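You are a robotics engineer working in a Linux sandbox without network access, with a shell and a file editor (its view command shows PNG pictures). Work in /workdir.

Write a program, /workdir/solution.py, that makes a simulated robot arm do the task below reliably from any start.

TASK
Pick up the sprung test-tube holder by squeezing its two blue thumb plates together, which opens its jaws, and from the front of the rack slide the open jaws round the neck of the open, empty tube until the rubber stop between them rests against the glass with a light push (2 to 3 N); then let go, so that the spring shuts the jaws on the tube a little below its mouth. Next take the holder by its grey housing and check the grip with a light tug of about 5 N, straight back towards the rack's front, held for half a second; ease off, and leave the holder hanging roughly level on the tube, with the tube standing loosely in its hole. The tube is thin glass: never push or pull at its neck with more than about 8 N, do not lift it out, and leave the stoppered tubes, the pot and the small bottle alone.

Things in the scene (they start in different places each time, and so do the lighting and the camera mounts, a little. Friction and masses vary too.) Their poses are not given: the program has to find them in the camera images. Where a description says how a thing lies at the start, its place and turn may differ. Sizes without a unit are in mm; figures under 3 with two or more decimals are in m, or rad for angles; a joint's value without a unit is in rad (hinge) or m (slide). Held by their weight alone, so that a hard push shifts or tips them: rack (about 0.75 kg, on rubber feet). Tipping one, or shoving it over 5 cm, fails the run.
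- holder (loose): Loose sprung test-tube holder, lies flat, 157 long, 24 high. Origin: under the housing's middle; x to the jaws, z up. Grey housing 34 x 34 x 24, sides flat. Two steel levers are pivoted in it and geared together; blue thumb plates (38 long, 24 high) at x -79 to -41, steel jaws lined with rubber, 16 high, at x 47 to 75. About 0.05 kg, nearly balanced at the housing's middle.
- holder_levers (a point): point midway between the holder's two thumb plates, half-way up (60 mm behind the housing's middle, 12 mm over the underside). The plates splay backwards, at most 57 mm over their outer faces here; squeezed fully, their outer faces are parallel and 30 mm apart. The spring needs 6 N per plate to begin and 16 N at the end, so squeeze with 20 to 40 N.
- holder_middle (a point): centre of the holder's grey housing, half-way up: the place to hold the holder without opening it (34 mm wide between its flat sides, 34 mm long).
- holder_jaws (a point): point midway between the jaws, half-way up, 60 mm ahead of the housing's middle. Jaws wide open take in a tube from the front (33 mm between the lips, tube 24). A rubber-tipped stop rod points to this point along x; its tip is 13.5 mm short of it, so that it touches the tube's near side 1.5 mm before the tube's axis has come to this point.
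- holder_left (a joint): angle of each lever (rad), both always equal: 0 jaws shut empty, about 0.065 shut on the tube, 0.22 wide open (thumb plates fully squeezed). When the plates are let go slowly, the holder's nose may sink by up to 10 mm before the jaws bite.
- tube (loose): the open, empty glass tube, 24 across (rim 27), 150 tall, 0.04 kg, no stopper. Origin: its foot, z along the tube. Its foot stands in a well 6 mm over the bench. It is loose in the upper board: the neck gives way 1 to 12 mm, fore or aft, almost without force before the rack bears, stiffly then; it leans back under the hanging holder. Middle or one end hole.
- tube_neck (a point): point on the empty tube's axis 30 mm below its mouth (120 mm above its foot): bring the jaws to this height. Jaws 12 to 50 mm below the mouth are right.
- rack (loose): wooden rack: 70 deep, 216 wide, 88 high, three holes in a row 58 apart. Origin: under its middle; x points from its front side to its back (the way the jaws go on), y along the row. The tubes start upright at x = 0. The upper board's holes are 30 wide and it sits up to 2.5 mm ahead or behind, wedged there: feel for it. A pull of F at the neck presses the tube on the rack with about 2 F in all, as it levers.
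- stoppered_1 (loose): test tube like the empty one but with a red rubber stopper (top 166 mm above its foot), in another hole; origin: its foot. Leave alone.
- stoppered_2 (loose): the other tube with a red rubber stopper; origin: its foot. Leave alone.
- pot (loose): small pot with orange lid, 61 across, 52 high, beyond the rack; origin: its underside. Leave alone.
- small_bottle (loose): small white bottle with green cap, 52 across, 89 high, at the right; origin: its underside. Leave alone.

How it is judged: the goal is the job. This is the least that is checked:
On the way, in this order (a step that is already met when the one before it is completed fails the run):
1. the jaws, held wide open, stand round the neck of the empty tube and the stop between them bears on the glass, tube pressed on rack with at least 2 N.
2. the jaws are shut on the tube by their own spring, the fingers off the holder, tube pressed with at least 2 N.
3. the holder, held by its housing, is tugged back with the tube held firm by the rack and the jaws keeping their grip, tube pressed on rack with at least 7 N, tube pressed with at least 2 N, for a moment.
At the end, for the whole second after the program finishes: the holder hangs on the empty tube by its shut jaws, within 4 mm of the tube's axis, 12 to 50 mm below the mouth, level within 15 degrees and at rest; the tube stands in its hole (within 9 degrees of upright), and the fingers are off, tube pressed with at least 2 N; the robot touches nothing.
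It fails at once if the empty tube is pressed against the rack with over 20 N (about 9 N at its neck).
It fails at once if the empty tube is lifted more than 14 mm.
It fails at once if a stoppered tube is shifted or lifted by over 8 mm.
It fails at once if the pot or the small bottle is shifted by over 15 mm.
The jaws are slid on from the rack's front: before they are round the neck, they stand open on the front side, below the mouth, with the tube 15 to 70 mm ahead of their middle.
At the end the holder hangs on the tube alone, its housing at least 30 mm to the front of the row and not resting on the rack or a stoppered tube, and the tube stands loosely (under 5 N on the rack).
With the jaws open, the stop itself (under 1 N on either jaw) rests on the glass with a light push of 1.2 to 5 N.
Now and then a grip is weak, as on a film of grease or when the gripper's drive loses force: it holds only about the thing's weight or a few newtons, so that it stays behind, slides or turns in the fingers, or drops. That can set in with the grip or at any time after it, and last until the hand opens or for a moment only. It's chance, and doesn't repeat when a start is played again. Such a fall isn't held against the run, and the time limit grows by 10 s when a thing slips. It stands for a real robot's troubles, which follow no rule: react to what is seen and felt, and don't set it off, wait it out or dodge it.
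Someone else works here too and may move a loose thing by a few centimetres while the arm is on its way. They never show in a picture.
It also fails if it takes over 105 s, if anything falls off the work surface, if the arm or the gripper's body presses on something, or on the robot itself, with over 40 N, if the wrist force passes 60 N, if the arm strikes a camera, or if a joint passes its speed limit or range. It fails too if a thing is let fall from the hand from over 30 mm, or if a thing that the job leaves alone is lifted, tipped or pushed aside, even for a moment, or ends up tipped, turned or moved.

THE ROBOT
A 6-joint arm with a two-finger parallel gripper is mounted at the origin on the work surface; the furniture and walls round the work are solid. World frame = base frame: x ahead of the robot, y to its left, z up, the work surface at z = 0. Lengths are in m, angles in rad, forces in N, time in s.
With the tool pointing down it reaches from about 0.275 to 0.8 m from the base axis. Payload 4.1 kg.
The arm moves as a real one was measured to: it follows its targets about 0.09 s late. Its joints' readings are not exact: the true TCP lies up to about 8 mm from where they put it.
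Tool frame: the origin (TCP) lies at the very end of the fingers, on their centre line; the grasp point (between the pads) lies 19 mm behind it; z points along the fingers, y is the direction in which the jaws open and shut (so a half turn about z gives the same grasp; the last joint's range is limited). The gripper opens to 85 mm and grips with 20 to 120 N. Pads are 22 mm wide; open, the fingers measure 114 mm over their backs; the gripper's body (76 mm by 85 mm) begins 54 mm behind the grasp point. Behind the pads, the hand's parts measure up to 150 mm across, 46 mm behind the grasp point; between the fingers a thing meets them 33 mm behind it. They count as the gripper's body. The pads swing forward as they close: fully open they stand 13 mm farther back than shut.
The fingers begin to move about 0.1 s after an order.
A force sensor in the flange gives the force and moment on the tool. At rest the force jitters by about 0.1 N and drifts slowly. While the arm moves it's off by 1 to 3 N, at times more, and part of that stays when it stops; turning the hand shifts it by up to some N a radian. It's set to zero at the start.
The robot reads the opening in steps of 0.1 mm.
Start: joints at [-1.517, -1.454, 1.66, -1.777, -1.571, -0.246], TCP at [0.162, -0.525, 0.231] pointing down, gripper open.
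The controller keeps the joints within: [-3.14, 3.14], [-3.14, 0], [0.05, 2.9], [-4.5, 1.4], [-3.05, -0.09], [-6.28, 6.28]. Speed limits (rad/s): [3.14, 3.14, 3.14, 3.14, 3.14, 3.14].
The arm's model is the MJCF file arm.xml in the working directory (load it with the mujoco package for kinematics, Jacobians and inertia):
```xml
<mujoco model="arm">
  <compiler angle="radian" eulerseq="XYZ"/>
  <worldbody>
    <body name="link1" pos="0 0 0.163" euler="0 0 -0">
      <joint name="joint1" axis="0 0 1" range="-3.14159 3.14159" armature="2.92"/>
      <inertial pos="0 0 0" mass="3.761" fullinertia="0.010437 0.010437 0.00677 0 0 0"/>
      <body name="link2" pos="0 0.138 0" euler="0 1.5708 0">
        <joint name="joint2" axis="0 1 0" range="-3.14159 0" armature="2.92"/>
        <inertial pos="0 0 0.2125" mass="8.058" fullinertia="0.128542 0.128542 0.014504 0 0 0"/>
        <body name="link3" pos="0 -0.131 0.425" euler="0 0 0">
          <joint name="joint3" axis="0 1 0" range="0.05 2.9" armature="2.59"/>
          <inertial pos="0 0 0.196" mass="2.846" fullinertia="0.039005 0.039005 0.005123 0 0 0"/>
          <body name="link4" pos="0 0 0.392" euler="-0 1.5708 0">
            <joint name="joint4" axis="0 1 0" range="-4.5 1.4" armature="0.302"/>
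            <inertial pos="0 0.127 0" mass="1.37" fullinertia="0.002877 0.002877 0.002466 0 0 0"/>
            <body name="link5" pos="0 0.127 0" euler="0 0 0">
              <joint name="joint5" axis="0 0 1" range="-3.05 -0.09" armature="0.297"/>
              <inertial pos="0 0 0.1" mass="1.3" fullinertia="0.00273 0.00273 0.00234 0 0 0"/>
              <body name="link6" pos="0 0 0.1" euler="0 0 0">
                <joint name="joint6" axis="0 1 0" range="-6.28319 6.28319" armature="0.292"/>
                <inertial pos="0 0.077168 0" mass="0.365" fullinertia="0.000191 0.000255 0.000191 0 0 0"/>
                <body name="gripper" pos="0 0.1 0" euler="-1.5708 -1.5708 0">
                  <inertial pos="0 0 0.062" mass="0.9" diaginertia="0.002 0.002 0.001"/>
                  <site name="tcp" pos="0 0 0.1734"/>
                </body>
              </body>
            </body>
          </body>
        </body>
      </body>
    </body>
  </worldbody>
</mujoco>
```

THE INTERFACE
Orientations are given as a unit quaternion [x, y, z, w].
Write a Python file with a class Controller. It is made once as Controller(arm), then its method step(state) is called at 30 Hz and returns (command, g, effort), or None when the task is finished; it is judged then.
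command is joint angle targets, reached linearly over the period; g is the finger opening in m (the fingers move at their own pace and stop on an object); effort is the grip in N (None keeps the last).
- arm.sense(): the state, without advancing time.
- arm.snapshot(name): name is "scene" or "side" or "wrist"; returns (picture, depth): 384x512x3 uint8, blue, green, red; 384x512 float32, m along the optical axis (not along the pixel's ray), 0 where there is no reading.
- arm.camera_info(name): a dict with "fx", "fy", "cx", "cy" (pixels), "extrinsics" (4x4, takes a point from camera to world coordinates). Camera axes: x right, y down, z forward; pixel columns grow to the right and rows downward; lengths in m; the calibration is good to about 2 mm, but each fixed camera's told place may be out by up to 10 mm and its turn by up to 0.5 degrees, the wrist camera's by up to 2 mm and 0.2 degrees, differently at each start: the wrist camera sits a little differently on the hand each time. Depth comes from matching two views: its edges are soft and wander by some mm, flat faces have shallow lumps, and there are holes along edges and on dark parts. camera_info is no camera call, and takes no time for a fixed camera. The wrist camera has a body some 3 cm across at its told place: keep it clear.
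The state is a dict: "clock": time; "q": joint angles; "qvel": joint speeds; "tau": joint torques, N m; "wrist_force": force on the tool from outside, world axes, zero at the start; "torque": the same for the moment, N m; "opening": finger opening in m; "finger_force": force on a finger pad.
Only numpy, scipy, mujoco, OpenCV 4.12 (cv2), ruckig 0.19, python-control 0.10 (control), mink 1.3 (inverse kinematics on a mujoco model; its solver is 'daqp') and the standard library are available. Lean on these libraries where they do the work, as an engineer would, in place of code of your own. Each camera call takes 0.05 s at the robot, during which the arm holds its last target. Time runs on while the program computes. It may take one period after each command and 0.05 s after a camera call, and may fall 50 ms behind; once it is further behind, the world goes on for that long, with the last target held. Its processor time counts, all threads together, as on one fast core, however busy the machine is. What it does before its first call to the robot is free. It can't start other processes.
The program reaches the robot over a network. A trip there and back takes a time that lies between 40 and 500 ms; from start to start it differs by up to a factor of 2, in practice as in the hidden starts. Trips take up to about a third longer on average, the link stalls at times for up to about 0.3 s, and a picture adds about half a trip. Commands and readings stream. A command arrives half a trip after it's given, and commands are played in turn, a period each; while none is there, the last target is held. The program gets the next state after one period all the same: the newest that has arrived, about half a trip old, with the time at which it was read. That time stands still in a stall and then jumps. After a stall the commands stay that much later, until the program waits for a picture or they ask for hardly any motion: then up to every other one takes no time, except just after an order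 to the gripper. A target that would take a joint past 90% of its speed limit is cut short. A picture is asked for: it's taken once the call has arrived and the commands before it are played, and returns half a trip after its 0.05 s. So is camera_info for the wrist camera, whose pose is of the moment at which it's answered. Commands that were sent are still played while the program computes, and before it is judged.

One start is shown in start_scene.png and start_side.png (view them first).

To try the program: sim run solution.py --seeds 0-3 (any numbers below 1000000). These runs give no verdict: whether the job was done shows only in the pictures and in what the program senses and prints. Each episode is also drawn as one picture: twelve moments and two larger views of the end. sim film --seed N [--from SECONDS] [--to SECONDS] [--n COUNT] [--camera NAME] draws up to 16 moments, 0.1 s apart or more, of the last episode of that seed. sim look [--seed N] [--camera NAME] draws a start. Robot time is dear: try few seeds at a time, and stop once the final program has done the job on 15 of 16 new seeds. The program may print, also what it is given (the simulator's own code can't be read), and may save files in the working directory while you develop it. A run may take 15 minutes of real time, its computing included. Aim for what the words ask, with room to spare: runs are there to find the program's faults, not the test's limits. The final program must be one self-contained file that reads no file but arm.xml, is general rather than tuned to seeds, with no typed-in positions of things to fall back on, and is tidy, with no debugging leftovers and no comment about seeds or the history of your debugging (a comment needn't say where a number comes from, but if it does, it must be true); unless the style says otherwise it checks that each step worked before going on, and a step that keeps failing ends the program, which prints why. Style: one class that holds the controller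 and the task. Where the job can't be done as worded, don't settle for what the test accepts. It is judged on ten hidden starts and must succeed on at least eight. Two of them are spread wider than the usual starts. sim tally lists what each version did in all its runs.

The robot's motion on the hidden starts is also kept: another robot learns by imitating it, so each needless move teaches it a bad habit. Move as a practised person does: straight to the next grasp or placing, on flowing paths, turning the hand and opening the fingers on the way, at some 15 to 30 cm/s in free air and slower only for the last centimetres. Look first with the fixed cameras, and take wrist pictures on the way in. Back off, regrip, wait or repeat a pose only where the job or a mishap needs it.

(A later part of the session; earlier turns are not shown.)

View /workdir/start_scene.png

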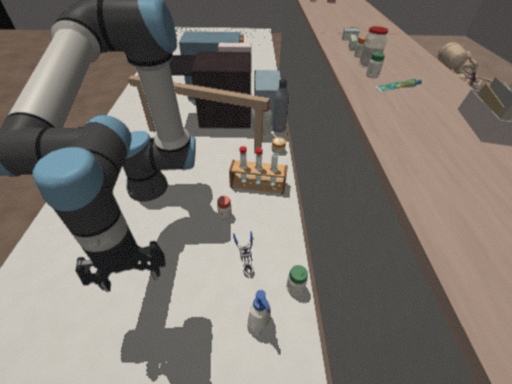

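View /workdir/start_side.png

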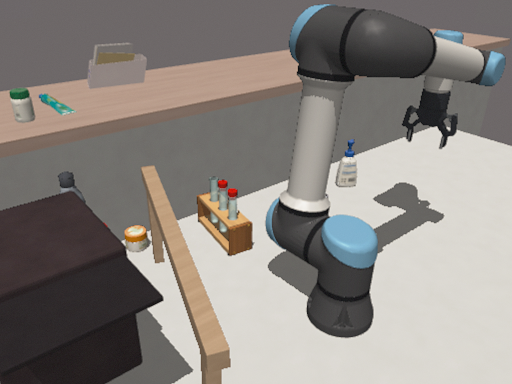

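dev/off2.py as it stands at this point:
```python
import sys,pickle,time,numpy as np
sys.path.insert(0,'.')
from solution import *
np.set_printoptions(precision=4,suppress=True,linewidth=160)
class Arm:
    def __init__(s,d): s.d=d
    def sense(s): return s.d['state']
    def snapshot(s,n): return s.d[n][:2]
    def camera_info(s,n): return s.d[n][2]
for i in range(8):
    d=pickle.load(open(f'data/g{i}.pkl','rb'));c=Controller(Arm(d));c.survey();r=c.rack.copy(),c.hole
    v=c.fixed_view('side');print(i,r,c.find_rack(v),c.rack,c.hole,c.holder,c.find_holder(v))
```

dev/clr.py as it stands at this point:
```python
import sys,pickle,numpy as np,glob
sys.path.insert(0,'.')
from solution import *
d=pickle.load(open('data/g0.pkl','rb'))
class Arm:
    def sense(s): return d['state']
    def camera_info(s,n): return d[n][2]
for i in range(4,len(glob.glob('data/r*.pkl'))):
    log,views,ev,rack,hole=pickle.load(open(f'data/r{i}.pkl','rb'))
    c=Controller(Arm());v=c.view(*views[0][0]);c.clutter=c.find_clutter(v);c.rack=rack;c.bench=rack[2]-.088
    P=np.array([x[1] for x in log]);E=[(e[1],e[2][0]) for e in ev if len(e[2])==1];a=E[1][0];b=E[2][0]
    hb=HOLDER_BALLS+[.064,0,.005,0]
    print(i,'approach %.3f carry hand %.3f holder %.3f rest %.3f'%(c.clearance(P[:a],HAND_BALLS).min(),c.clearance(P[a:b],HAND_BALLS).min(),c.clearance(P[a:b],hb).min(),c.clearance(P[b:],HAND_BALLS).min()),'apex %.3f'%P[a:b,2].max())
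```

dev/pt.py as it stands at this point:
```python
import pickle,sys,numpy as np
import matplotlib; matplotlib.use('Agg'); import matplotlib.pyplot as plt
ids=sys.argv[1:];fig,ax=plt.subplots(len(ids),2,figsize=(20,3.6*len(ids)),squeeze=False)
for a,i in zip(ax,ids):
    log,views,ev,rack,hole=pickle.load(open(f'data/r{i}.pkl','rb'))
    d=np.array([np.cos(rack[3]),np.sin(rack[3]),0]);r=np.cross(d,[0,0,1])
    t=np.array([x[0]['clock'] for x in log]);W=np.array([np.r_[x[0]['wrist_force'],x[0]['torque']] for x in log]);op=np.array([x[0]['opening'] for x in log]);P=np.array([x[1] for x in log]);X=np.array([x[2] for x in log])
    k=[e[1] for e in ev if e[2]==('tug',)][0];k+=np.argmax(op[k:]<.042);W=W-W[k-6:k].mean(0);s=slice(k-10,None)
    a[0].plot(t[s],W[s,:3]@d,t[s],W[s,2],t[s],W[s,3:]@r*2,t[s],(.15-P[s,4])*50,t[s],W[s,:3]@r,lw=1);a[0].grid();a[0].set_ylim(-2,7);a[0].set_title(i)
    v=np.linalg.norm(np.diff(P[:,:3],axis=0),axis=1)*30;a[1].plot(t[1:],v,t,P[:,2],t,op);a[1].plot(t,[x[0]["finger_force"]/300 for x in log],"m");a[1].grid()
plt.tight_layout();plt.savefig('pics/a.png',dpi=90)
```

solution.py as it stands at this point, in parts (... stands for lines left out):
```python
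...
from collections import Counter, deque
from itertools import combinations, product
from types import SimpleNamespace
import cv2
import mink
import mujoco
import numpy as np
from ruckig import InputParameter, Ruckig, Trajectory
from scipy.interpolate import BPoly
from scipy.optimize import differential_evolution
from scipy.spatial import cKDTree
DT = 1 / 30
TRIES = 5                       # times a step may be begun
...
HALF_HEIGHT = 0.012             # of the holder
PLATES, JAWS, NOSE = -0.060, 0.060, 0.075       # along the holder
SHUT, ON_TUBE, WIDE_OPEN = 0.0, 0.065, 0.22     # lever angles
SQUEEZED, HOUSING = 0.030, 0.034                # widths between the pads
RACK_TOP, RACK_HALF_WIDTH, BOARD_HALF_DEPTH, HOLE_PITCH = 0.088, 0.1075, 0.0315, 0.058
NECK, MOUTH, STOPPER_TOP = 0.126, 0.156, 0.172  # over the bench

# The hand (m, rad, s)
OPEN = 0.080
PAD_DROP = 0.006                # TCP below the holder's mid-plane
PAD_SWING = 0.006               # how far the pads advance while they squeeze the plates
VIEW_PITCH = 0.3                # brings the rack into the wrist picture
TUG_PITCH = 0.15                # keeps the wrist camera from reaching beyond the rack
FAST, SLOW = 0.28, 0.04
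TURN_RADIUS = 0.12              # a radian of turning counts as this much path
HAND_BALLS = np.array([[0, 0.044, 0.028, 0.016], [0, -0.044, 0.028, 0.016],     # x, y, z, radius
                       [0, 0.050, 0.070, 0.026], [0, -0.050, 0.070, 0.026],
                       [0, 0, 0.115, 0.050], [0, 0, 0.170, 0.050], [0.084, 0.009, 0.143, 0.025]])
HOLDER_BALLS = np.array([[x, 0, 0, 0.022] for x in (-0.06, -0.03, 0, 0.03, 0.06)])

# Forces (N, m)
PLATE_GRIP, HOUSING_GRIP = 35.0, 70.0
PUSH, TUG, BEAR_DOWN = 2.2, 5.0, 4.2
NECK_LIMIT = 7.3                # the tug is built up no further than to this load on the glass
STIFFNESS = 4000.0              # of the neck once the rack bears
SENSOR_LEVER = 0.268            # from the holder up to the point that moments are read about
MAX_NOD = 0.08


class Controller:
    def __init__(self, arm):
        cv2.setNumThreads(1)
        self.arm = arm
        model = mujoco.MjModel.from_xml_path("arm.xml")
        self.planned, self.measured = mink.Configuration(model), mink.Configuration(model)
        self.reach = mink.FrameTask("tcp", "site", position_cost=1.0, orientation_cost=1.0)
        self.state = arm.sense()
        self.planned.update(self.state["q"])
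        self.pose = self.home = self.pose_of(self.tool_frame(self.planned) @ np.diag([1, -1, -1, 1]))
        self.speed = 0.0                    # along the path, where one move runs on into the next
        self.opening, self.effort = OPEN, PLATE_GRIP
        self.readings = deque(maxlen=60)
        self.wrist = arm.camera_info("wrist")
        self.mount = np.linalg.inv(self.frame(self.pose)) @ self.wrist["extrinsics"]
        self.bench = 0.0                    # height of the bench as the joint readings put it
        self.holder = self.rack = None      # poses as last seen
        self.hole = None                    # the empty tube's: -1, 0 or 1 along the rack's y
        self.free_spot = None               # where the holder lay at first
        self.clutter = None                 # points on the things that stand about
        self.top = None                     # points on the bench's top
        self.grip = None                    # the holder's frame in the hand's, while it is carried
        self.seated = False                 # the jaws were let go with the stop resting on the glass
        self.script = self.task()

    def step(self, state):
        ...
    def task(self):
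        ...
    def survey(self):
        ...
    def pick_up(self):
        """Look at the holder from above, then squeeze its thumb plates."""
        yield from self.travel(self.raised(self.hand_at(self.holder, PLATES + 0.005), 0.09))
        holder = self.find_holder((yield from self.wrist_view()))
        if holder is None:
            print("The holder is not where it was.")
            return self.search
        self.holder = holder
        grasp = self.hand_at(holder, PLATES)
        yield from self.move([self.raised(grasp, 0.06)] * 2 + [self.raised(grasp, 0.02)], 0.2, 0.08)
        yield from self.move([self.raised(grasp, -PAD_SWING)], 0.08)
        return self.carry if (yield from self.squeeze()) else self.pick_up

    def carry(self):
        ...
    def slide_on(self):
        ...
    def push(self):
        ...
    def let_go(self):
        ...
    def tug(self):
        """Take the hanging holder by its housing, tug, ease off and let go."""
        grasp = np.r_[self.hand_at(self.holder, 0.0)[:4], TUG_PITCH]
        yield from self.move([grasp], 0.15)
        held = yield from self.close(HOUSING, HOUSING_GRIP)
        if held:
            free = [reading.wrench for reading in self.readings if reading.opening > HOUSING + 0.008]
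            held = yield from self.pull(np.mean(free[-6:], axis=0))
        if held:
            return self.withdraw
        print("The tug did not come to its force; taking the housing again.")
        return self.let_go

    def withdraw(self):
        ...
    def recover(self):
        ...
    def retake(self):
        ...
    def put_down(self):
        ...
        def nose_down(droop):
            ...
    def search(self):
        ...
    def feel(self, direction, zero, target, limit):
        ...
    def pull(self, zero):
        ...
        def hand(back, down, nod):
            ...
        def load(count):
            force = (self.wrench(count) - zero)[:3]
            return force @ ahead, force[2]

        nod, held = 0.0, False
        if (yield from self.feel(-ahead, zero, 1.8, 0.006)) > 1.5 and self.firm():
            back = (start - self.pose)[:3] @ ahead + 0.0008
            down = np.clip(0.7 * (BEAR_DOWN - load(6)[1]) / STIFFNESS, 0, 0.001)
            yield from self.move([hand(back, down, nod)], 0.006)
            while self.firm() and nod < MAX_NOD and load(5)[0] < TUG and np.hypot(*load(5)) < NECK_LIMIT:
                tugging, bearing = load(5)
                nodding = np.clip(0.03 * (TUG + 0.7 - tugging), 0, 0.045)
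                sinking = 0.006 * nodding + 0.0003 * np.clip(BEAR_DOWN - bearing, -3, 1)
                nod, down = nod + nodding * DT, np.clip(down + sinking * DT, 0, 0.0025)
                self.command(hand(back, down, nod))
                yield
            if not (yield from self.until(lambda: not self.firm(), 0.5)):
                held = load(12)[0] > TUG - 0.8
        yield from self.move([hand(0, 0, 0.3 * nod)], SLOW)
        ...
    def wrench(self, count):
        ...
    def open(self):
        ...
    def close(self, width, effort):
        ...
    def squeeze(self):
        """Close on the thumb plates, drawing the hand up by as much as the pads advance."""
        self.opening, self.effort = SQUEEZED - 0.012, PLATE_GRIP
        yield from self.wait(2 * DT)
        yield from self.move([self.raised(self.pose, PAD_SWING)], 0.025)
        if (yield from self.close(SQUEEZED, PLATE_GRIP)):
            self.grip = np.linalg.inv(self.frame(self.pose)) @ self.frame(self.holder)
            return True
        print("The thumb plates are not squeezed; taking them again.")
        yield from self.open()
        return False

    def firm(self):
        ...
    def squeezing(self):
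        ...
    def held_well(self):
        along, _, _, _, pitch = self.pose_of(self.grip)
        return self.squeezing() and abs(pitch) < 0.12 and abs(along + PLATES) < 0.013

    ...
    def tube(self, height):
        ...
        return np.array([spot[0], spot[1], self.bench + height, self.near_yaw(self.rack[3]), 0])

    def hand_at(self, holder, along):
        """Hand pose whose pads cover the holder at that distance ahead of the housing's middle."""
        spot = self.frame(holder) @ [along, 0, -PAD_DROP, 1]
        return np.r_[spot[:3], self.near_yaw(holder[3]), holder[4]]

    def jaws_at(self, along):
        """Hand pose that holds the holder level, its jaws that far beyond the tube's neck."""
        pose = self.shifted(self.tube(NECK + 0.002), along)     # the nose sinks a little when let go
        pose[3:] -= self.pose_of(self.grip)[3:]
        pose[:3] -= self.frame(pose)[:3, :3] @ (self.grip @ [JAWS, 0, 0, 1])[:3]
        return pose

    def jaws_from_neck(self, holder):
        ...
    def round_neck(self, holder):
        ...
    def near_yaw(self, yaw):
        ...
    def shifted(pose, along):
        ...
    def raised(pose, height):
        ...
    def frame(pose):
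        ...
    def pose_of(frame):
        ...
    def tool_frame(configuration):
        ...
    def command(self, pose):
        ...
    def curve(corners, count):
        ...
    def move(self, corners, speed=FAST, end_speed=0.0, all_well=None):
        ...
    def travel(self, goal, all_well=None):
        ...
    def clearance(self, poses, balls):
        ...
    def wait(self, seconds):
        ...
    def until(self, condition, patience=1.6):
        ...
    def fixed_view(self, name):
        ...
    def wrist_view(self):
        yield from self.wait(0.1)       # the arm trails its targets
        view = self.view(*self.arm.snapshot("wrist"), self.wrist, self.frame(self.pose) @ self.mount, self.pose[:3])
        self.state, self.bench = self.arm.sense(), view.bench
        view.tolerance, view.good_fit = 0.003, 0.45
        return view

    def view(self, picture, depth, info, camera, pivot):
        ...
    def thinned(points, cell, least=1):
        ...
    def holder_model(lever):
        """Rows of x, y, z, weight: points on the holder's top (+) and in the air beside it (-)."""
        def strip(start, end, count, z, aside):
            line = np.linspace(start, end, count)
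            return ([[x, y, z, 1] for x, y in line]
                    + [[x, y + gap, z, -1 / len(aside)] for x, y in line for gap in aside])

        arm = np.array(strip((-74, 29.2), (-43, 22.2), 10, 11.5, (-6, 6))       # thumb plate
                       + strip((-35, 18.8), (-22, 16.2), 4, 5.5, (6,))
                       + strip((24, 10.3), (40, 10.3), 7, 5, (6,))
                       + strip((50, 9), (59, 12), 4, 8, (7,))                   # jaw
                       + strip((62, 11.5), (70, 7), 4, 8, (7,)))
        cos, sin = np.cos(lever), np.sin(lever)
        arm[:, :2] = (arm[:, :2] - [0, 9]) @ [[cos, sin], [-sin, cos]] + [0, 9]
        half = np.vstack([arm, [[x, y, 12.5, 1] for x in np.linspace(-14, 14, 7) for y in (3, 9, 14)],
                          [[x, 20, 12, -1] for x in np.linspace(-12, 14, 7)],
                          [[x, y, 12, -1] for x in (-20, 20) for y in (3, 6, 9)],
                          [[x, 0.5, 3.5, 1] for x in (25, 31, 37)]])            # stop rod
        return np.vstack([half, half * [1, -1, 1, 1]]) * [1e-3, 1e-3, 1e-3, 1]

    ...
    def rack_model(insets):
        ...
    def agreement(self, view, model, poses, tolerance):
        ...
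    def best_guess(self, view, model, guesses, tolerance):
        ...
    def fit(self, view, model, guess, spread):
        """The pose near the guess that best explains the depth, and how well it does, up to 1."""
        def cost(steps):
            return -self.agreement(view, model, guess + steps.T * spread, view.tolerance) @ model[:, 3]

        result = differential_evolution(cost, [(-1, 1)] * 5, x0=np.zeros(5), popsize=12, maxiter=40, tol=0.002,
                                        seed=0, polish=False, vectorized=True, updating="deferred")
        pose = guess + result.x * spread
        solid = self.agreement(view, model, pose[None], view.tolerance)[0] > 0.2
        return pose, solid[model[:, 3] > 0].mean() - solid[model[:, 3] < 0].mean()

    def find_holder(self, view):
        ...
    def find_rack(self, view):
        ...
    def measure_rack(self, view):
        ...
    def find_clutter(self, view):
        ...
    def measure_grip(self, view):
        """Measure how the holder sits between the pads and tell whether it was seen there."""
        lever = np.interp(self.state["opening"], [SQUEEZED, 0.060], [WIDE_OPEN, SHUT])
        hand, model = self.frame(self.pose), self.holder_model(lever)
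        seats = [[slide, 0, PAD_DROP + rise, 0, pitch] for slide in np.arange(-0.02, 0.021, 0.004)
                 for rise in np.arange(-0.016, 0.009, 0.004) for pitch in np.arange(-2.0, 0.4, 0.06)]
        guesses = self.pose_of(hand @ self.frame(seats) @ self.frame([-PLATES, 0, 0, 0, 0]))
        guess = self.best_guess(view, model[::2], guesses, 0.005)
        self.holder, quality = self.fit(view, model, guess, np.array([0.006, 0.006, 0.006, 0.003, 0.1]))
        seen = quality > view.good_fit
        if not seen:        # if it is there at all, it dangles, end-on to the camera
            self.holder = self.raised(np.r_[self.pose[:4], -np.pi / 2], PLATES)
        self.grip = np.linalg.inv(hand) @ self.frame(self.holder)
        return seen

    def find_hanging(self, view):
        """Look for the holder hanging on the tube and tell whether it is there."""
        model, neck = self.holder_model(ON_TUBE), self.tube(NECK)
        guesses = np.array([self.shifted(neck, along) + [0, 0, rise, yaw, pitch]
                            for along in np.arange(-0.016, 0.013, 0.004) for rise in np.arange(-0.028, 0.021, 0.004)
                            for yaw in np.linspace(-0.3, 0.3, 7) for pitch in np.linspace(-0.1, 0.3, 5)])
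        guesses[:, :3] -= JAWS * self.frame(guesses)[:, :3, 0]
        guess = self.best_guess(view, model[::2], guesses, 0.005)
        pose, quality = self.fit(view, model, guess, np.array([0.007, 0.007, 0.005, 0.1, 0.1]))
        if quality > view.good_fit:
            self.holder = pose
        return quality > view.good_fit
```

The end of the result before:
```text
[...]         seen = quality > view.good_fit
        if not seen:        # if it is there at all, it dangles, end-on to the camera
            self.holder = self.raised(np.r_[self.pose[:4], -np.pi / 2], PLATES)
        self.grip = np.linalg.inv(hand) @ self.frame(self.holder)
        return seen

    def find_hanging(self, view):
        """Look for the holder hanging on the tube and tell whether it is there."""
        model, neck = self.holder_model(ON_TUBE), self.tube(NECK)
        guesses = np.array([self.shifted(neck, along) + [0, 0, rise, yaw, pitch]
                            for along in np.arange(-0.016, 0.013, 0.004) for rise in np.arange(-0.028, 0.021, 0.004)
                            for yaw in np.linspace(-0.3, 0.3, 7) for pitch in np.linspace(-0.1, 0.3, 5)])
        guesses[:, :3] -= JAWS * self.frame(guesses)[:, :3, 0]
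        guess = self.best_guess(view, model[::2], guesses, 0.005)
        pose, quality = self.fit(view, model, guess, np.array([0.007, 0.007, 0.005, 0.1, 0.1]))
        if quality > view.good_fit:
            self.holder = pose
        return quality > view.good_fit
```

```bash
cd /workdir; cat > dev/clr2.py <<'E'
import sys,pickle,numpy as np,glob
sys.path.insert(0,'.')
from solution import *
import matplotlib; matplotlib.use('Agg'); import matplotlib.pyplot as plt
d=pickle.load(open('data/g0.pkl','rb'))
class Arm:
    def sense(s): return d['state']
    def camera_info(s,n): return d[n][2]
fig,ax=plt.subplots(2,4,figsize=(22,11))
for j,i in enumerate((20,11,6,13)):
    log,views,ev,rack,hole=pickle.load(open(f'data/r{i}.pkl','rb'))
    c=Controller(Arm());v=c.view(*views[0][0]);c.clutter=c.find_clutter(v);c.rack=rack;c.bench=rack[2]-.088
    P=np.array([x[1] for x in log]);E=[(e[1],e[2][0]) for e in ev if len(e[2])==1];a=E[1][0]
    r=c.clearance(P[:a],HAND_BALLS);k=r.argmin();print(i,k,a,P[k],[round(float(c.clearance(P[k:k+1],b[None])[0]),3) for b in HAND_BALLS])
    q=(c.clutter+[0,0,c.bench]-P[k,:3])@c.frame(P[k])[:3,:3];m=np.hypot(q[:,0],q[:,1])<.16
    ax[0,j].scatter(q[m,0],q[m,1],c=q[m,2],cmap='turbo',vmin=0,vmax=.2);ax[0,j].set_aspect(1);ax[0,j].grid()
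    for b in HAND_BALLS: ax[0,j].add_patch(plt.Circle(b[:2],b[3],fill=False))
    ax[1,j].imshow(views[0][0][0][120:340,190:340,::-1])
plt.tight_layout();plt.savefig('pics/a.png',dpi=80)
E
python dev/clr2.py
```

View /workdir/pics/a.png

```text
20 94 126 [ 4.56842737e-01 -1.07361758e-01  2.47657499e-02 -5.15970777e-01
  1.47921198e-41] [0.027, inf, 0.003, inf, inf, inf, inf]
11 105 130 [ 0.51532926 -0.35059048  0.00510618 -4.01501465  0.        ] [0.031, inf, 0.02, inf, 0.008, inf, inf]
6 117 140 [ 0.42080967 -0.13828859  0.00558261  1.48720298  0.        ] [0.032, inf, 0.015, inf, inf, inf, inf]
13 93 117 [ 0.37588504 -0.20147901  0.00599037 -0.15061766  0.        ] [inf, inf, 0.028, inf, 0.021, inf, inf]
```

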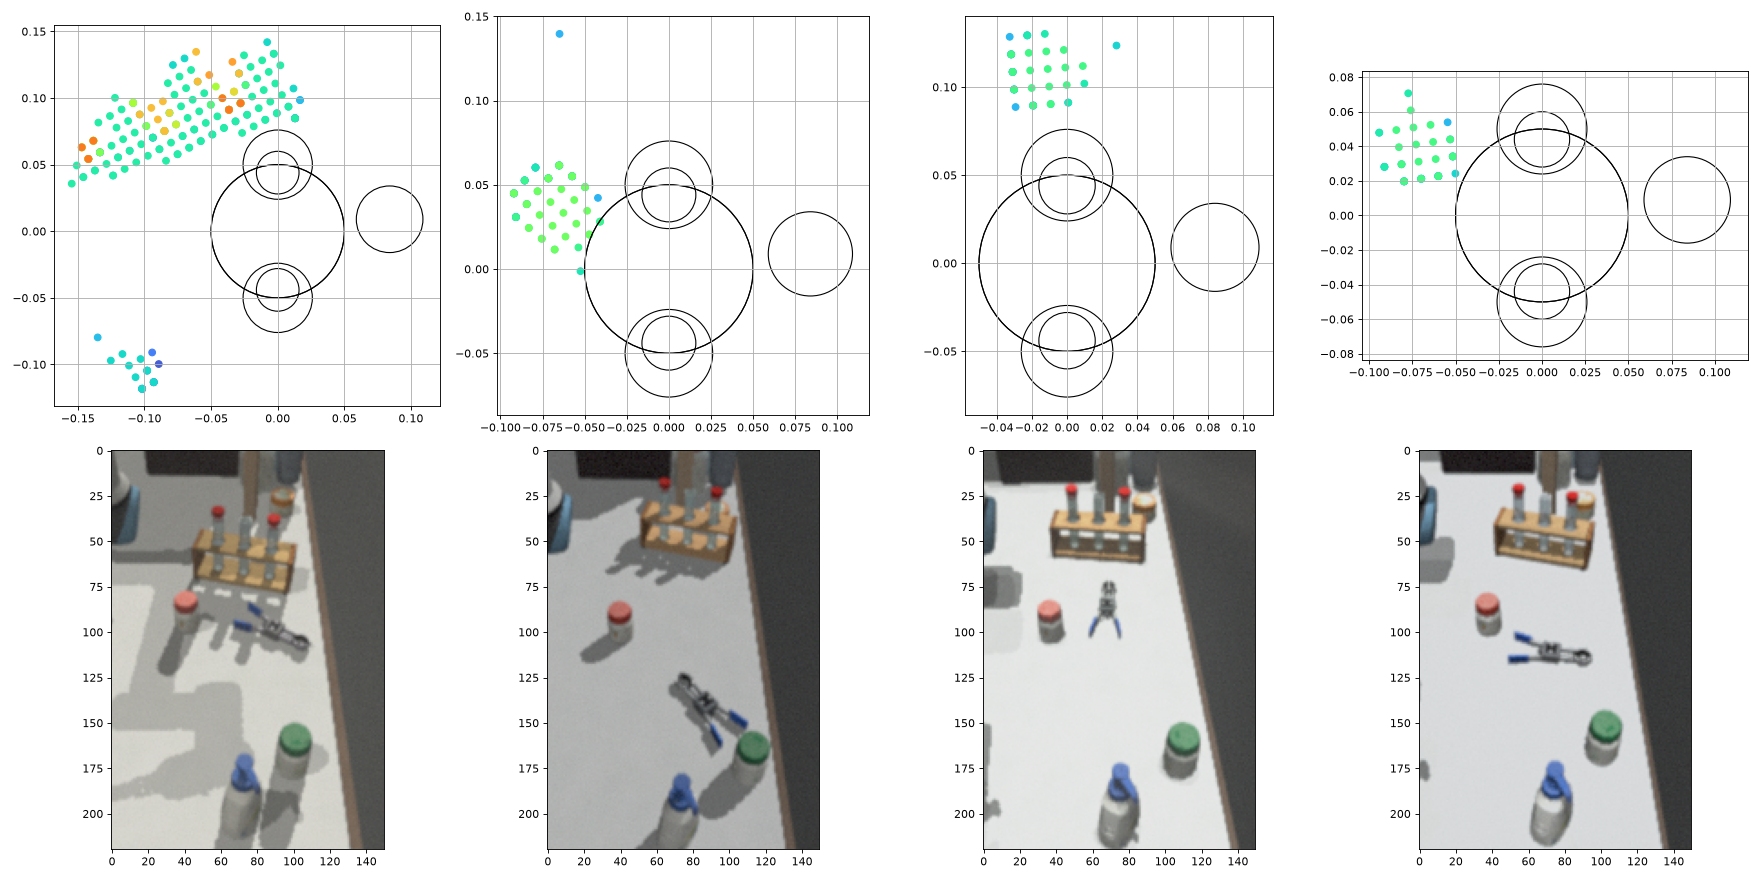

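```bash
cd /workdir; python - <<'E'
s=open('solution.py').read()
s=s.replace("OPEN = 0.080\n","OPEN = 0.085\n").replace("yield from self.wait(2 * DT)","yield from self.wait(0.1)")
s=s.replace('''        grasp = self.hand_at(holder, PLATES)
        yield from self.move([self.raised(grasp, 0.06)]''','''        grasp = self.roomy_grasp(holder)
        yield from self.move([self.raised(grasp, 0.06)]''')
s=s.replace('''    def jaws_at(self, along):''','''    def roomy_grasp(self, holder):
        """Hand pose on the thumb plates: square on, or leaned and shifted as far as a close neighbour requires."""
        square = self.hand_at(holder, PLATES)
        offsets = sorted(product((0, 0.005, -0.007), (0, 0.006, -0.006), (0, 0.15, -0.15, 0.3, -0.3)),
                         key=lambda offset: np.abs(offset) @ [1, 1, 0.05])
        grasps = np.array([square + np.r_[self.frame(square)[:3, :3] @ [along, across, 0.01 * abs(lean)], 0, lean]
                           for along, across, lean in offsets])
        descents = np.vstack([self.raised(grasps, height) for height in (-PAD_SWING, 0.015, 0.04)])
        room = self.clearance(descents, HAND_BALLS).reshape(3, -1).min(axis=0)
        return grasps[np.argmax(room >= min(0.018, room.max() - 0.002))]

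    def jaws_at(self, along):''')
s=s.replace('''            self.grip = np.linalg.inv(self.frame(self.pose)) @ self.frame(self.holder)
            return True
''','''            self.grip = self.first_grip = np.linalg.inv(self.frame(self.pose)) @ self.frame(self.holder)
            return True
''')
s=s.replace('''        along, _, _, _, pitch = self.pose_of(self.grip)
        return self.squeezing() and abs(pitch) < 0.12 and abs(along + PLATES) < 0.013
''','''        slid, _, _, _, turned = self.pose_of(self.grip) - self.pose_of(self.first_grip)
        return self.squeezing() and abs(turned) < 0.12 and abs(slid) < 0.012
''')
s=s.replace('''        self.grip = None                    # the holder's frame in the hand's, while it is carried
''','''        self.grip = None                    # the holder's frame in the hand's, while it is carried
        self.first_grip = None              # the same, as it was when the plates were squeezed
''').replace("np.arange(-2.0, 0.4, 0.06)","np.arange(-2.0, 0.6, 0.06)")
s=s.replace('''taking the housing again.")
        return self.let_go''','''taking the housing again.")
        yield from self.open()
        return self.let_go''')
s=s.replace("MAX_NOD = 0.08\n","MAX_NOD = 0.08                  # rad; the jaws take no more moment beyond this\n").replace("FAST, SLOW = 0.28, 0.04\n","FAST, SLOW = 0.28, 0.04         # speeds\n")
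s=s.replace('''        """Rows of x, y, z, weight: points on the holder's top (+) and in the air beside it (-)."""
        def strip(start, end, count, z, aside):
''','''        """Rows of x, y, z, weight: points on the holder's top (+) and in the air beside it (-)."""
        def strip(start, end, count, z, aside):     # in mm, with the jaws shut
''')
open('solution.py','w').write(s)
w=open('dev/wrap.py').read()
w=w.replace("    def find_hanging","""    def roomy_grasp(s,h):
        r=super().roomy_grasp(h);s._say('  grasp offset',r-s.hand_at(h,PLATES),s.clearance(r[None],HAND_BALLS));return r
    def find_hanging""")
open('dev/wrap.py','w').write(w)
E
cat solution.py dev/wrap.py > dev/t.py; sim run dev/t.py --seeds 11,23,24,25
```

```text
seed 11: ran (24.28 s, 0.19 s of it while the program computed)
  peaks (forces smoothed over 0.04 s; joint_speed as a share of its limit): {'wrist_N': 6.71, 'joint_speed': 0.59}
  printed:
    0.17 pick_up
    3.72   grasp offset [ 0.      0.      0.0015  0.     -0.15  ] [0.0232]
    5.82 carry
    8.45   grip [ 0.0621 -0.0016  0.0132  0.0026  0.1327] True jaws [-0.0501 -0.0014  0.1118]
    8.45 slide_on
    10.71 push
    13.29   feel 2.22 N after 5.3 mm 
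    13.91   grip [ 0.062  -0.0005  0.013   0.0001  0.1264] True jaws [0.0111 0.0009 0.0007]
    13.91 let_go
    15.42   hang [-0.0019 -0.0001  0.0009] pitch 0.074
    15.42 tug
    17.89   feel 2.10 N after 0.8 mm 
    21.15   pull True F 5.61 Fd 4.17 m 1.83 nod 0.081
    21.15 withdraw
    22.78   hang [-0.0015 -0.0012  0.0009] pitch 0.049
    Done: the holder hangs on the tube and has withstood the tug.
    log 25 quality [0.92, 0.76, 0.76, 1.0, 0.83, 0.4, 0.83, 0.88, 0.92]
seed 23: ran (33.01 s, 0.2 s of it while the program computed)
  peaks (forces smoothed over 0.04 s; joint_speed as a share of its limit): {'wrist_N': 11.55, 'joint_speed': 0.74}; upsets: ['holder was moved 27 mm at 2.0 s']
  printed:
    0.13 pick_up
    3.27   grasp offset [-0.003  -0.0052  0.003   0.     -0.3   ] [0.0112]
    5.28 carry
    7.62   grip [-0.0177  0.     -0.0573 -0.     -1.8708] False jaws [-0.16    0.     -0.0657]
    7.62 recover
    The holder has slipped.
    8.13   grip [-0.0177  0.     -0.0573 -0.     -1.8708] False jaws [-0.16    0.     -0.0657]
    8.13 put_down
    10.23   grip [-0.0288  0.     -0.0527 -0.     -2.0708] False jaws [-0.1744 -0.1688 -0.0809]
    13.89 pick_up
    15.45   grasp offset [0. 0. 0. 0. 0.] [0.0239]
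    17.29 carry
    19.40   grip [ 0.0663 -0.0014  0.0059  0.0007  0.0136] True jaws [-0.0413 -0.0013  0.098 ]
    19.40 slide_on
    21.40 push
    24.00   feel 2.25 N after 6.5 mm 
    24.45   grip [ 0.0656 -0.0017  0.0058 -0.0028  0.0164] True jaws [ 0.0118 -0.0005  0.0019]
    24.45 let_go
    25.67   hang [-0.0013 -0.0009 -0.0056] pitch 0.040
    25.67 tug
    27.65   feel 2.12 N after 0.9 mm 
    30.07   pull True F 5.46 Fd 3.71 m 1.96 nod 0.055
    30.07 withdraw
    31.55   hang [-0.     -0.0008 -0.0055] pitch 0.027
    Done: the holder hangs on the tube and has withstood the tug.
    log 27 quality [0.76, 0.74, 0.87, 0.11, 0.09, 0.0, 0.08, 0.93, 0.82, 0.46, 0.82, 0.87, 0.92]
seed 24: ran (22.26 s, 0.35 s of it while the program computed)
  peaks (forces smoothed over 0.04 s; joint_speed as a share of its limit): {'wrist_N': 6.58, 'joint_speed': 0.44}; upsets: ['holder was moved 35 mm at 2.0 s']
  printed:
    0.20 pick_up
    3.24   grasp offset [0. 0. 0. 0. 0.] [inf]
    5.15 carry
    7.84   grip [ 0.0645 -0.001   0.0059 -0.0027  0.0125] True jaws [-0.043  -0.0011  0.0959]
    7.84 slide_on
    9.81 push
    12.04   feel 2.30 N after 3.7 mm 
    12.57   grip [ 0.0633 -0.0008  0.0057 -0.0026  0.0153] True jaws [0.0085 0.0002 0.0027]
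    12.57 let_go
    13.93   hang [-0.0039 -0.002   0.0041] pitch 0.083
    13.93 tug
    16.02   feel 1.84 N after 0.8 mm 
    19.22   pull True F 5.50 Fd 4.00 m 1.95 nod 0.080
    19.22 withdraw
    20.72   hang [-0.0023  0.0007  0.0035] pitch 0.045
    Done: the holder hangs on the tube and has withstood the tug.
    log 24 quality [0.98, 0.56, 0.29, 0.33, 0.1, 0.79, 0.35, 0.78, 0.35, 0.92, 0.74, 0.4, 0.77, 0.9, 0.96]
seed 25: ran (29.27 s, 0.24 s of it while the program computed)
  peaks (forces smoothed over 0.04 s; joint_speed as a share of its limit): {'wrist_N': 7.18, 'joint_speed': 0.7}
  printed:
    0.19 pick_up
    3.27   grasp offset [0. 0. 0. 0. 0.] [inf]
    5.19 carry
    7.88   grip [0.0626 0.0011 0.0064 0.     0.0142] True jaws [-0.0451  0.0011  0.0979]
    7.88 slide_on
    9.88 push
    12.45   feel 2.23 N after 4.7 mm 
    13.05   grip [0.0642 0.0013 0.006  0.0024 0.0122] True jaws [0.0123 0.0004 0.0012]
    13.05 let_go
    14.42   hang [-0.0011 -0.0035 -0.005 ] pitch 0.045
    14.42 tug
    16.56   feel 1.88 N after 0.8 mm 
    19.79   pull False F 4.74 Fd 3.71 m 1.80 nod 0.081
    The tug did not come to its force; taking the housing again.
    20.56 let_go
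    21.18   hang [-0.001 -0.002 -0.005] pitch 0.035
    21.18 tug
    22.77   feel 1.90 N after 0.7 mm 
    26.18   pull True F 4.79 Fd 3.23 m 1.63 nod 0.081
    26.18 withdraw
    27.77   hang [-0.0021 -0.0004 -0.006 ] pitch 0.015
    Done: the holder hangs on the tube and has withstood the tug.
    log 26 quality [0.91, 0.81, 0.38, 0.82, 0.36, 0.96, 0.83, 0.38, 0.82, 0.88, 0.76, 0.91]
seed 11 drawn, picture: /workdir/pics/film_37_11.png
seed 23 drawn, picture: /workdir/pics/film_37_23.png
seed 24 drawn, picture: /workdir/pics/film_37_24.png
seed 25 drawn, picture: /workdir/pics/film_37_25.png
4 run
```

```bash
cd /workdir; python dev/pt.py 26 27 24;python - <<'E'
import pickle,cv2,numpy as np
v=pickle.load(open(f'data/r27.pkl','rb'))[1];ims=[x[0][0] for x in v[1:6]]
cv2.imwrite('pics/b.png',cv2.resize(np.hstack(ims),None,fx=.8,fy=.8))
E
```

View /workdir/pics/a.png

View /workdir/pics/b.png

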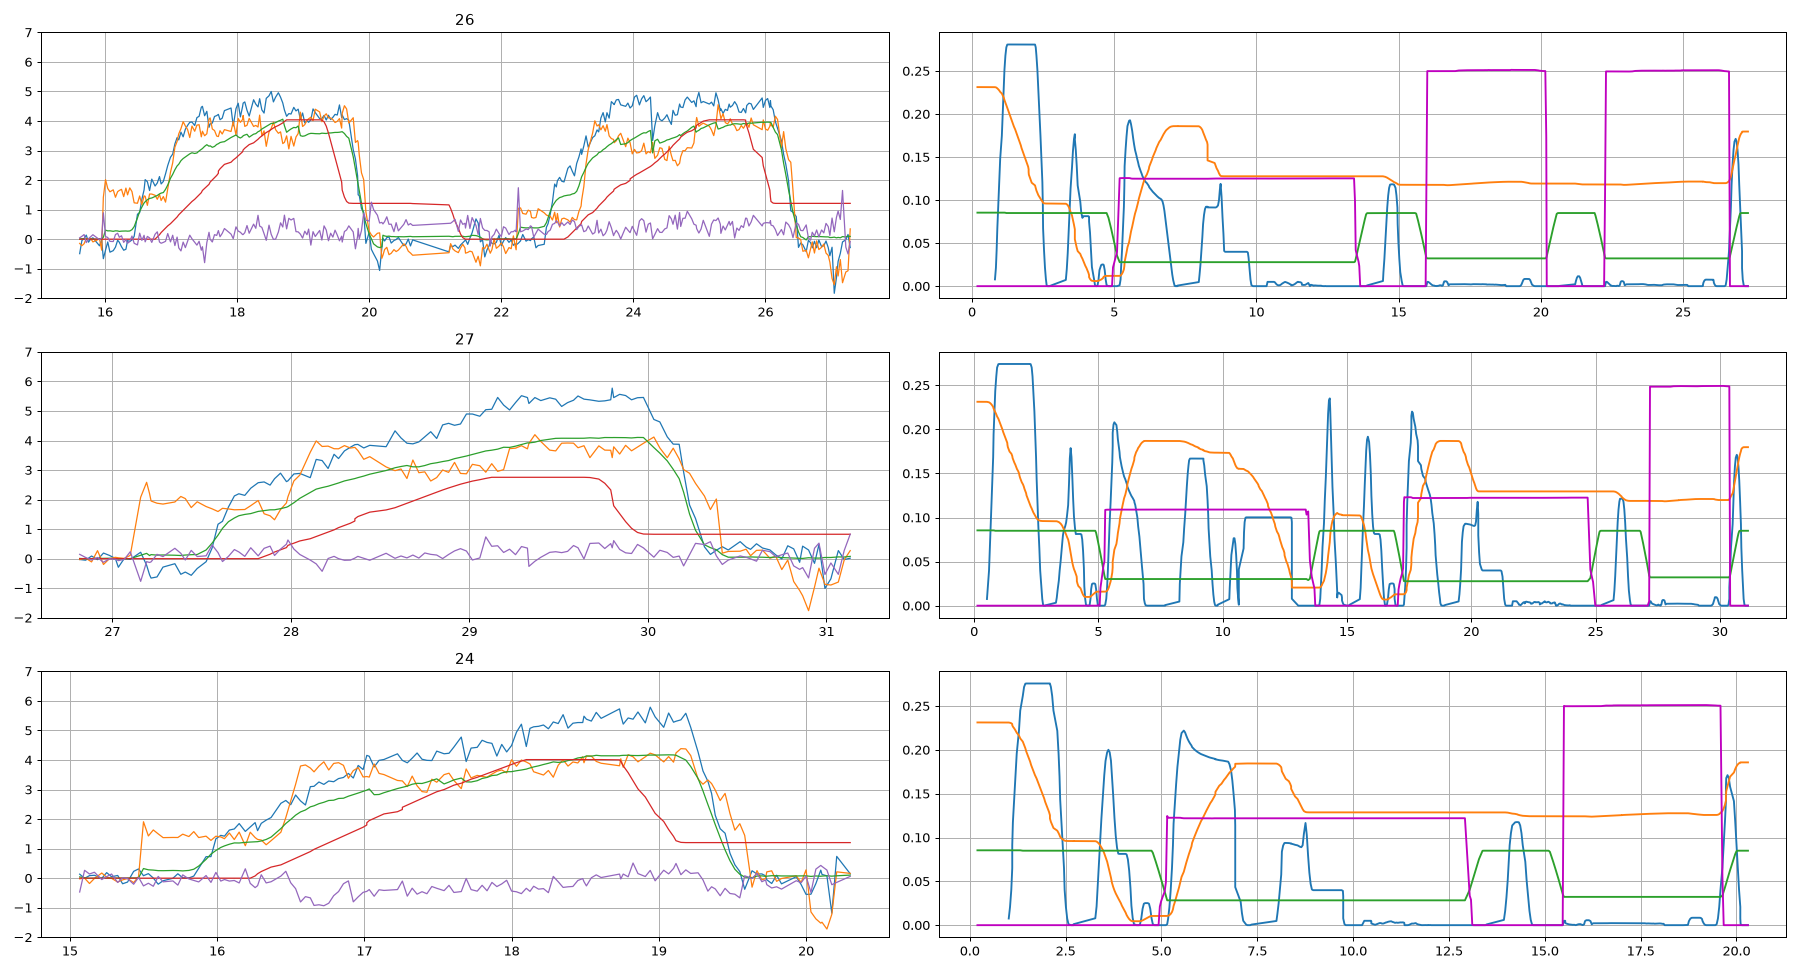

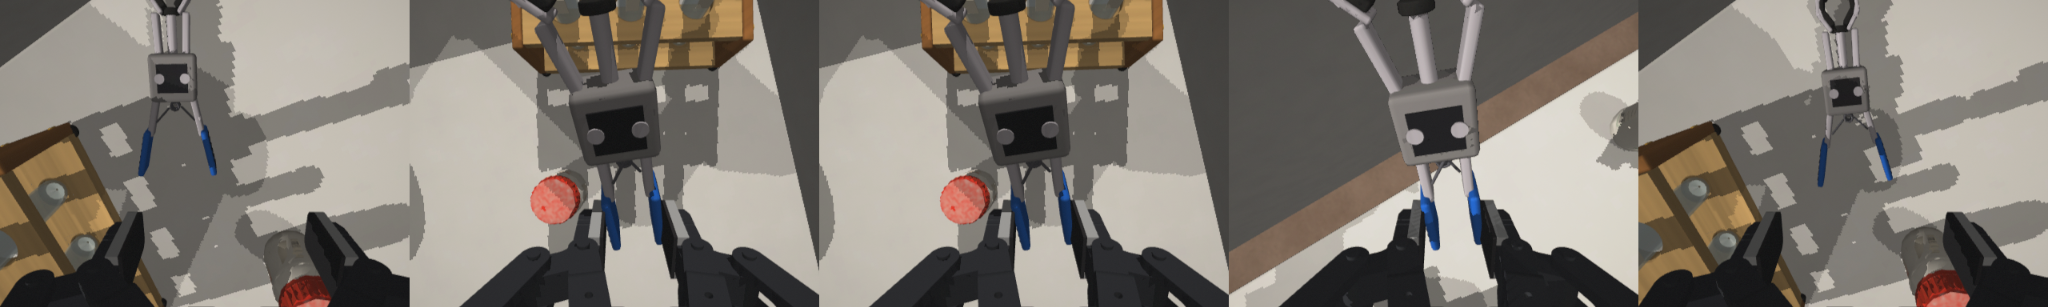

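```bash
cd /workdir; python - <<'E'
s=open('solution.py').read()
a=s.index("        offsets = sorted(product(");b=s.index("        descents =")
s=s[:a]+'''        grasps = np.array([self.shifted(square, along) + [0, 0, 0.01 * abs(lean), 0, lean]
                           for lean in (0, 0.15, -0.15, 0.3, -0.3) for along in (0, 0.005, -0.007)])
'''+s[b:]
s=s.replace("square on, or leaned and shifted as far as a close neighbour requires.","square on, or moved along and leaned to spare a close neighbour.")
s=s.replace('''                held = load(12)[0] > TUG - 0.8
''','''                tugs = [(reading.wrench - zero)[:3] @ ahead for reading in self.readings]
                held = np.convolve(tugs, np.full(15, 1 / 15), "valid").max() > TUG - 0.8     # best half second
''')
s=s.replace("0.7 * (BEAR_DOWN - load(6)[1])","0.8 * (BEAR_DOWN - load(6)[1])").replace("sinking = 0.006 * nodding","sinking = 0.008 * nodding")
a=s.index("        seats = [[slide");b=s.index("        seen = quality > view.good_fit")
s=s[:a]+'''        # Plates that lie flat on the pads read about 2 mm under their width; skewed ones hold the pads apart.
        skew = np.clip((self.state["opening"] - SQUEEZED + 0.0015) / 0.008, 0, 0.2)
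        seats = list(product(np.arange(-0.02, 0.021, 0.004), [0], PAD_DROP + np.arange(-0.016, 0.009, 0.004),
                             np.unique(np.linspace(-skew, skew, 5)), np.arange(-2.0, 0.6, 0.06)))
        guesses = self.pose_of(hand @ self.frame(seats) @ self.frame([-PLATES, 0, 0, 0, 0]))
        guess = self.best_guess(view, model[::2], guesses, 0.005)
        self.holder, quality = self.fit(view, model, guess, np.array([0.006, 0.006, 0.006, 0.003 + skew / 2, 0.1]))
'''+s[b:]
open('solution.py','w').write(s)
E
cat > dev/off3.py <<'E'
import sys,pickle,numpy as np,glob,time
sys.path.insert(0,'.')
from solution import *
np.set_printoptions(precision=4,suppress=True,linewidth=160)
ops=[]
for i in range(4,28):
    log,views,ev,rack,hole=pickle.load(open(f'data/r{i}.pkl','rb'))
    k=[e[1] for e in ev if e[2]==('slide_on',)][0];ops.append(round(log[k][0]['opening']*1000,1))
print(ops)
log,views,ev,rack,hole=pickle.load(open(f'data/r27.pkl','rb'))
c=Controller.__new__(Controller);a,c.pose,t=views[2];c.state=[x[0] for x in log if x[0]['clock']<=t][-1]
v=c.view(*a);v.tolerance,v.good_fit=.003,.45;t=time.time();print(c.state['opening'],c.measure_grip(v),c.pose_of(c.grip),time.time()-t)
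E
python dev/off3.py;  cat solution.py dev/wrap.py > dev/t.py; sim run dev/t.py --seeds 23,25
```

```text
[28.0, 27.9, 28.0, 28.0, 28.0, 28.0, 28.0, 28.0, 27.9, 28.0, 28.2, 27.9, 27.9, 27.9, 27.9, 27.9, 27.9, 28.2, 28.2, 28.3, 28.3, 27.9, 27.9, 27.7]
0.030222 True [0.0608 0.0082 0.0219 0.1794 0.3598] 0.05762481689453125
seed 23: ran (26.91 s, 0.28 s of it while the program computed)
  peaks (forces smoothed over 0.04 s; joint_speed as a share of its limit): {'wrist_N': 7.03, 'joint_speed': 0.75}; upsets: ['holder was moved 27 mm at 2.1 s']
  printed:
    0.13 pick_up
    3.29   grasp offset [ 0.     0.     0.003  0.    -0.3  ] [0.0048]
    5.32 carry
    7.63   grip [ 0.061  -0.0006  0.0224  0.0026  0.3061] True jaws [-0.059  -0.0004  0.128 ]
    7.63 slide_on
    9.99 push
    13.30   feel 2.24 N after 8.0 mm 
    13.81   grip [ 0.0608 -0.0002  0.0219  0.      0.3081] True jaws [0.0136 0.0002 0.0016]
    13.81 let_go
    15.07   hang [ 0.0002 -0.0012  0.0023] pitch 0.065
    15.07 tug
    17.43   feel 1.93 N after 0.8 mm 
    18.03   pull False F 2.33 Fd 0.96 m 0.66 nod 0.006
    The tug did not come to its force; taking the housing again.
    18.83 let_go
    19.32   hang [ 0.0006 -0.003   0.0024] pitch 0.076
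    19.32 tug
    20.81   feel 2.06 N after 0.9 mm 
    23.98   pull True F 4.82 Fd 4.13 m 1.83 nod 0.080
    23.98 withdraw
    25.44   hang [ 0.0009 -0.0011  0.0017] pitch 0.036
    Done: the holder hangs on the tube and has withstood the tug.
    log 29 quality [0.76, 0.74, 0.87, 0.82, 0.44, 0.81, 0.85, 0.79, 0.94]
seed 25: ran (22.97 s, 0.23 s of it while the program computed)
  peaks (forces smoothed over 0.04 s; joint_speed as a share of its limit): {'wrist_N': 7.67, 'joint_speed': 0.7}
  printed:
    0.19 pick_up
    3.27   grasp offset [0. 0. 0. 0. 0.] [inf]
    5.19 carry
    7.88   grip [ 0.0633  0.0011  0.0061 -0.002   0.0087] True jaws [-0.0442  0.001   0.0975]
    7.88 slide_on
    9.88 push
    12.31   feel 2.28 N after 4.0 mm 
    12.93   grip [ 0.0651 -0.0001  0.0061  0.002   0.0105] True jaws [ 0.0117 -0.001   0.0018]
    12.93 let_go
    14.27   hang [-0.0024 -0.0036 -0.0044] pitch 0.051
    14.27 tug
    16.50   feel 2.06 N after 0.9 mm 
    19.93   pull True F 5.07 Fd 4.42 m 1.88 nod 0.080
    19.93 withdraw
    21.46   hang [-0.001  -0.0002 -0.005 ] pitch 0.023
    Done: the holder hangs on the tube and has withstood the tug.
    log 28 quality [0.91, 0.81, 0.38, 0.82, 0.36, 0.98, 0.83, 0.38, 0.82, 0.88, 0.92]
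seed 23 drawn, picture: /workdir/pics/film_39_23.png
seed 25 drawn, picture: /workdir/pics/film_39_25.png
2 run
```

```bash
cd /workdir; sed -i 's/seed=0, polish/rng=0, polish/' solution.py; python dev/off2.py | head -2; awk 'length>120{print FILENAME": "FNR}' solution.py; python -m pyflakes solution.py 2>&1 | head; sed -n 286,375p solution.py; sim run solution.py --seeds 100-107
```

```text
0 (array([0.4269, 0.042 , 0.0868, 1.3241, 0.    ]), -1) True [0.4208 0.052  0.0872 1.2827 0.    ] -1 [ 0.4329 -0.1598  0.012   4.1275  0.    ] [ 0.4408 -0.1465  0.012   1.4185  0.    ]
1 (array([0.4578, 0.1059, 0.0856, 1.856 , 0.    ]), 0) True [0.4482 0.116  0.0858 1.8435 0.    ] 0 [ 0.4962 -0.2406  0.012   4.1168  0.    ] [ 0.4888 -0.2307  0.012   6.1338  0.    ]
                return force
            lead = (target - max(force, 0)) / STIFFNESS + (0.0009 if force < 0.15 else 0.0004)
            room = reached + lead - (self.pose[:3] - start) @ direction
            self.command(self.pose + np.r_[direction, 0, 0] * np.clip(room / 3, 0, 0.005 * DT))
            yield

    def pull(self, zero):
        """Tug straight back, hold, ease off, and tell whether the force was reached and kept.

        A bare pull of about 2.4 N at the neck begins to tip the rack. So the hand draws back no
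        further than that, and raises the force by bearing down and nodding about the jaws, which
        sets the tube against the tipping and keeps the rack on its feet.
        """
        ahead, start = self.frame(self.rack)[:3, 0], self.pose.copy()
        jaws = self.frame(self.holder) @ [JAWS, 0, 0, 1]
        lever = (np.linalg.inv(self.frame(start)) @ jaws)[:3]

        def hand(back, down, nod):
            turned = start - [0, 0, 0, 0, nod]
            return np.r_[jaws[:3] - back * ahead - [0, 0, down] - self.frame(turned)[:3, :3] @ lever, turned[3:]]

        def load(count):
            force = (self.wrench(count) - zero)[:3]
            return force @ ahead, force[2]

        nod, held = 0.0, False
        if (yield from self.feel(-ahead, zero, 1.8, 0.006)) > 1.5 and self.firm():
            back = (start - self.pose)[:3] @ ahead + 0.0008
            down = np.clip(0.8 * (BEAR_DOWN - load(6)[1]) / STIFFNESS, 0, 0.001)
            yield from self.move([hand(back, down, nod)], 0.006)
            while self.firm() and nod < MAX_NOD and load(5)[0] < TUG and np.hypot(*load(5)) < NECK_LIMIT:
                tugging, bearing = load(5)
                nodding = np.clip(0.03 * (TUG + 0.7 - tugging), 0, 0.045)
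                sinking = 0.008 * nodding + 0.0003 * np.clip(BEAR_DOWN - bearing, -3, 1)
                nod, down = nod + nodding * DT, np.clip(down + sinking * DT, 0, 0.0025)
                self.command(hand(back, down, nod))
                yield
            if not (yield from self.until(lambda: not self.firm(), 0.5)):
                tugs = [(reading.wrench - zero)[:3] @ ahead for reading in self.readings]
                held = np.convolve(tugs, np.full(15, 1 / 15), "valid").max() > TUG - 0.8     # best half second
        yield from self.move([hand(0, 0, 0.3 * nod)], SLOW)
        return held

    def wrench(self, count):
        return np.mean([reading.wrench for reading in list(self.readings)[-count:]], axis=0)

    # ------------------------------------------------------------------ fingers

    def open(self):
        self.opening, self.grip = OPEN, None
        if not (yield from self.until(lambda: self.state["opening"] > OPEN - 0.004, 3.0)):
            raise RuntimeError("the fingers do not open")

    def close(self, width, effort):
        """Close on something of that width and tell whether it is firmly held."""
        self.opening, self.effort = width - 0.012, effort
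        return (yield from self.until(lambda: abs(self.state["opening"] - width) < 0.004 and self.firm()))

    def squeeze(self):
        """Close on the thumb plates, drawing the hand up by as much as the pads advance."""
        self.opening, self.effort = SQUEEZED - 0.012, PLATE_GRIP
        yield from self.wait(0.1)
        yield from self.move([self.raised(self.pose, PAD_SWING)], 0.025)
        if (yield from self.close(SQUEEZED, PLATE_GRIP)):
            self.grip = self.first_grip = np.linalg.inv(self.frame(self.pose)) @ self.frame(self.holder)
            return True
        print("The thumb plates are not squeezed; taking them again.")
        yield from self.open()
        return False

    def firm(self):
        return self.state["finger_force"] > 0.65 * self.effort

    def squeezing(self):
        return abs(self.state["opening"] - SQUEEZED) < 0.004 and self.firm()

    def held_well(self):
        slid, _, _, _, turned = self.pose_of(self.grip) - self.pose_of(self.first_grip)
        return self.squeezing() and abs(turned) < 0.12 and abs(slid) < 0.012

    # ------------------------------------------------------------------ places

    def tube(self, height):
        """Pose on the axis of the empty tube's hole, facing the way the jaws go on."""
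        spot = self.frame(self.rack) @ [0, self.hole * HOLE_PITCH, 0, 1]
        return np.array([spot[0], spot[1], self.bench + height, self.near_yaw(self.rack[3]), 0])

    def hand_at(self, holder, along):
        """Hand pose whose pads cover the holder at that distance ahead of the housing's middle."""
        spot = self.frame(holder) @ [along, 0, -PAD_DROP, 1]
seed 100: ran (23.82 s, 0.15 s of it while the program computed)
  peaks (forces smoothed over 0.04 s; joint_speed as a share of its limit): {'wrist_N': 11.83, 'joint_speed': 0.3}
  printed:
    Done: the holder hangs on the tube and has withstood the tug.
seed 101: ran (20.05 s, 0.13 s of it while the program computed)
  peaks (forces smoothed over 0.04 s; joint_speed as a share of its limit): {'wrist_N': 6.7, 'joint_speed': 0.38}
  printed:
    Done: the holder hangs on the tube and has withstood the tug.
seed 102: ran (20.16 s, 0.12 s of it while the program computed)
  peaks (forces smoothed over 0.04 s; joint_speed as a share of its limit): {'wrist_N': 19.38, 'joint_speed': 0.4}; upsets: ['holder was moved 26 mm at 1.6 s']
  printed:
    Done: the holder hangs on the tube and has withstood the tug.
seed 103: ran (21.29 s, 0.2 s of it while the program computed)
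  peaks (forces smoothed over 0.04 s; joint_speed as a share of its limit): {'wrist_N': 7.27, 'joint_speed': 0.58}; upsets: ['holder was moved 18 mm at 2.2 s']
  printed:
    Done: the holder hangs on the tube and has withstood the tug.
seed 104: ran (22.68 s, 0.33 s of it while the program computed)
  peaks (forces smoothed over 0.04 s; joint_speed as a share of its limit): {'wrist_N': 12.16, 'joint_speed': 0.31}
  printed:
    Done: the holder hangs on the tube and has withstood the tug.
seed 105: ran (21.23 s, 0.19 s of it while the program computed)
  peaks (forces smoothed over 0.04 s; joint_speed as a share of its limit): {'wrist_N': 5.89, 'joint_speed': 0.51}; upsets: ['holder was moved 29 mm at 2.5 s']
  printed:
    Done: the holder hangs on the tube and has withstood the tug.
seed 106: ran (20.05 s, 0.18 s of it while the program computed)
  peaks (forces smoothed over 0.04 s; joint_speed as a share of its limit): {'wrist_N': 9.16, 'joint_speed': 0.4}
  printed:
    Done: the holder hangs on the tube and has withstood the tug.
seed 107: ran (20.66 s, 0.27 s of it while the program computed)
  peaks (forces smoothed over 0.04 s; joint_speed as a share of its limit): {'wrist_N': 6.78, 'joint_speed': 0.39}
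  printed:
    Done: the holder hangs on the tube and has withstood the tug.
seed 100 drawn, picture: /workdir/pics/film_47_100.png
seed 101 drawn, picture: /workdir/pics/film_47_101.png
seed 102 drawn, picture: /workdir/pics/film_47_102.png
seed 103 drawn, picture: /workdir/pics/film_47_103.png
seed 104 drawn, picture: /workdir/pics/film_47_104.png
seed 105 drawn, picture: /workdir/pics/film_47_105.png
seed 106 drawn, picture: /workdir/pics/film_47_106.png
seed 107 drawn, picture: /workdir/pics/film_47_107.png
8 run
```

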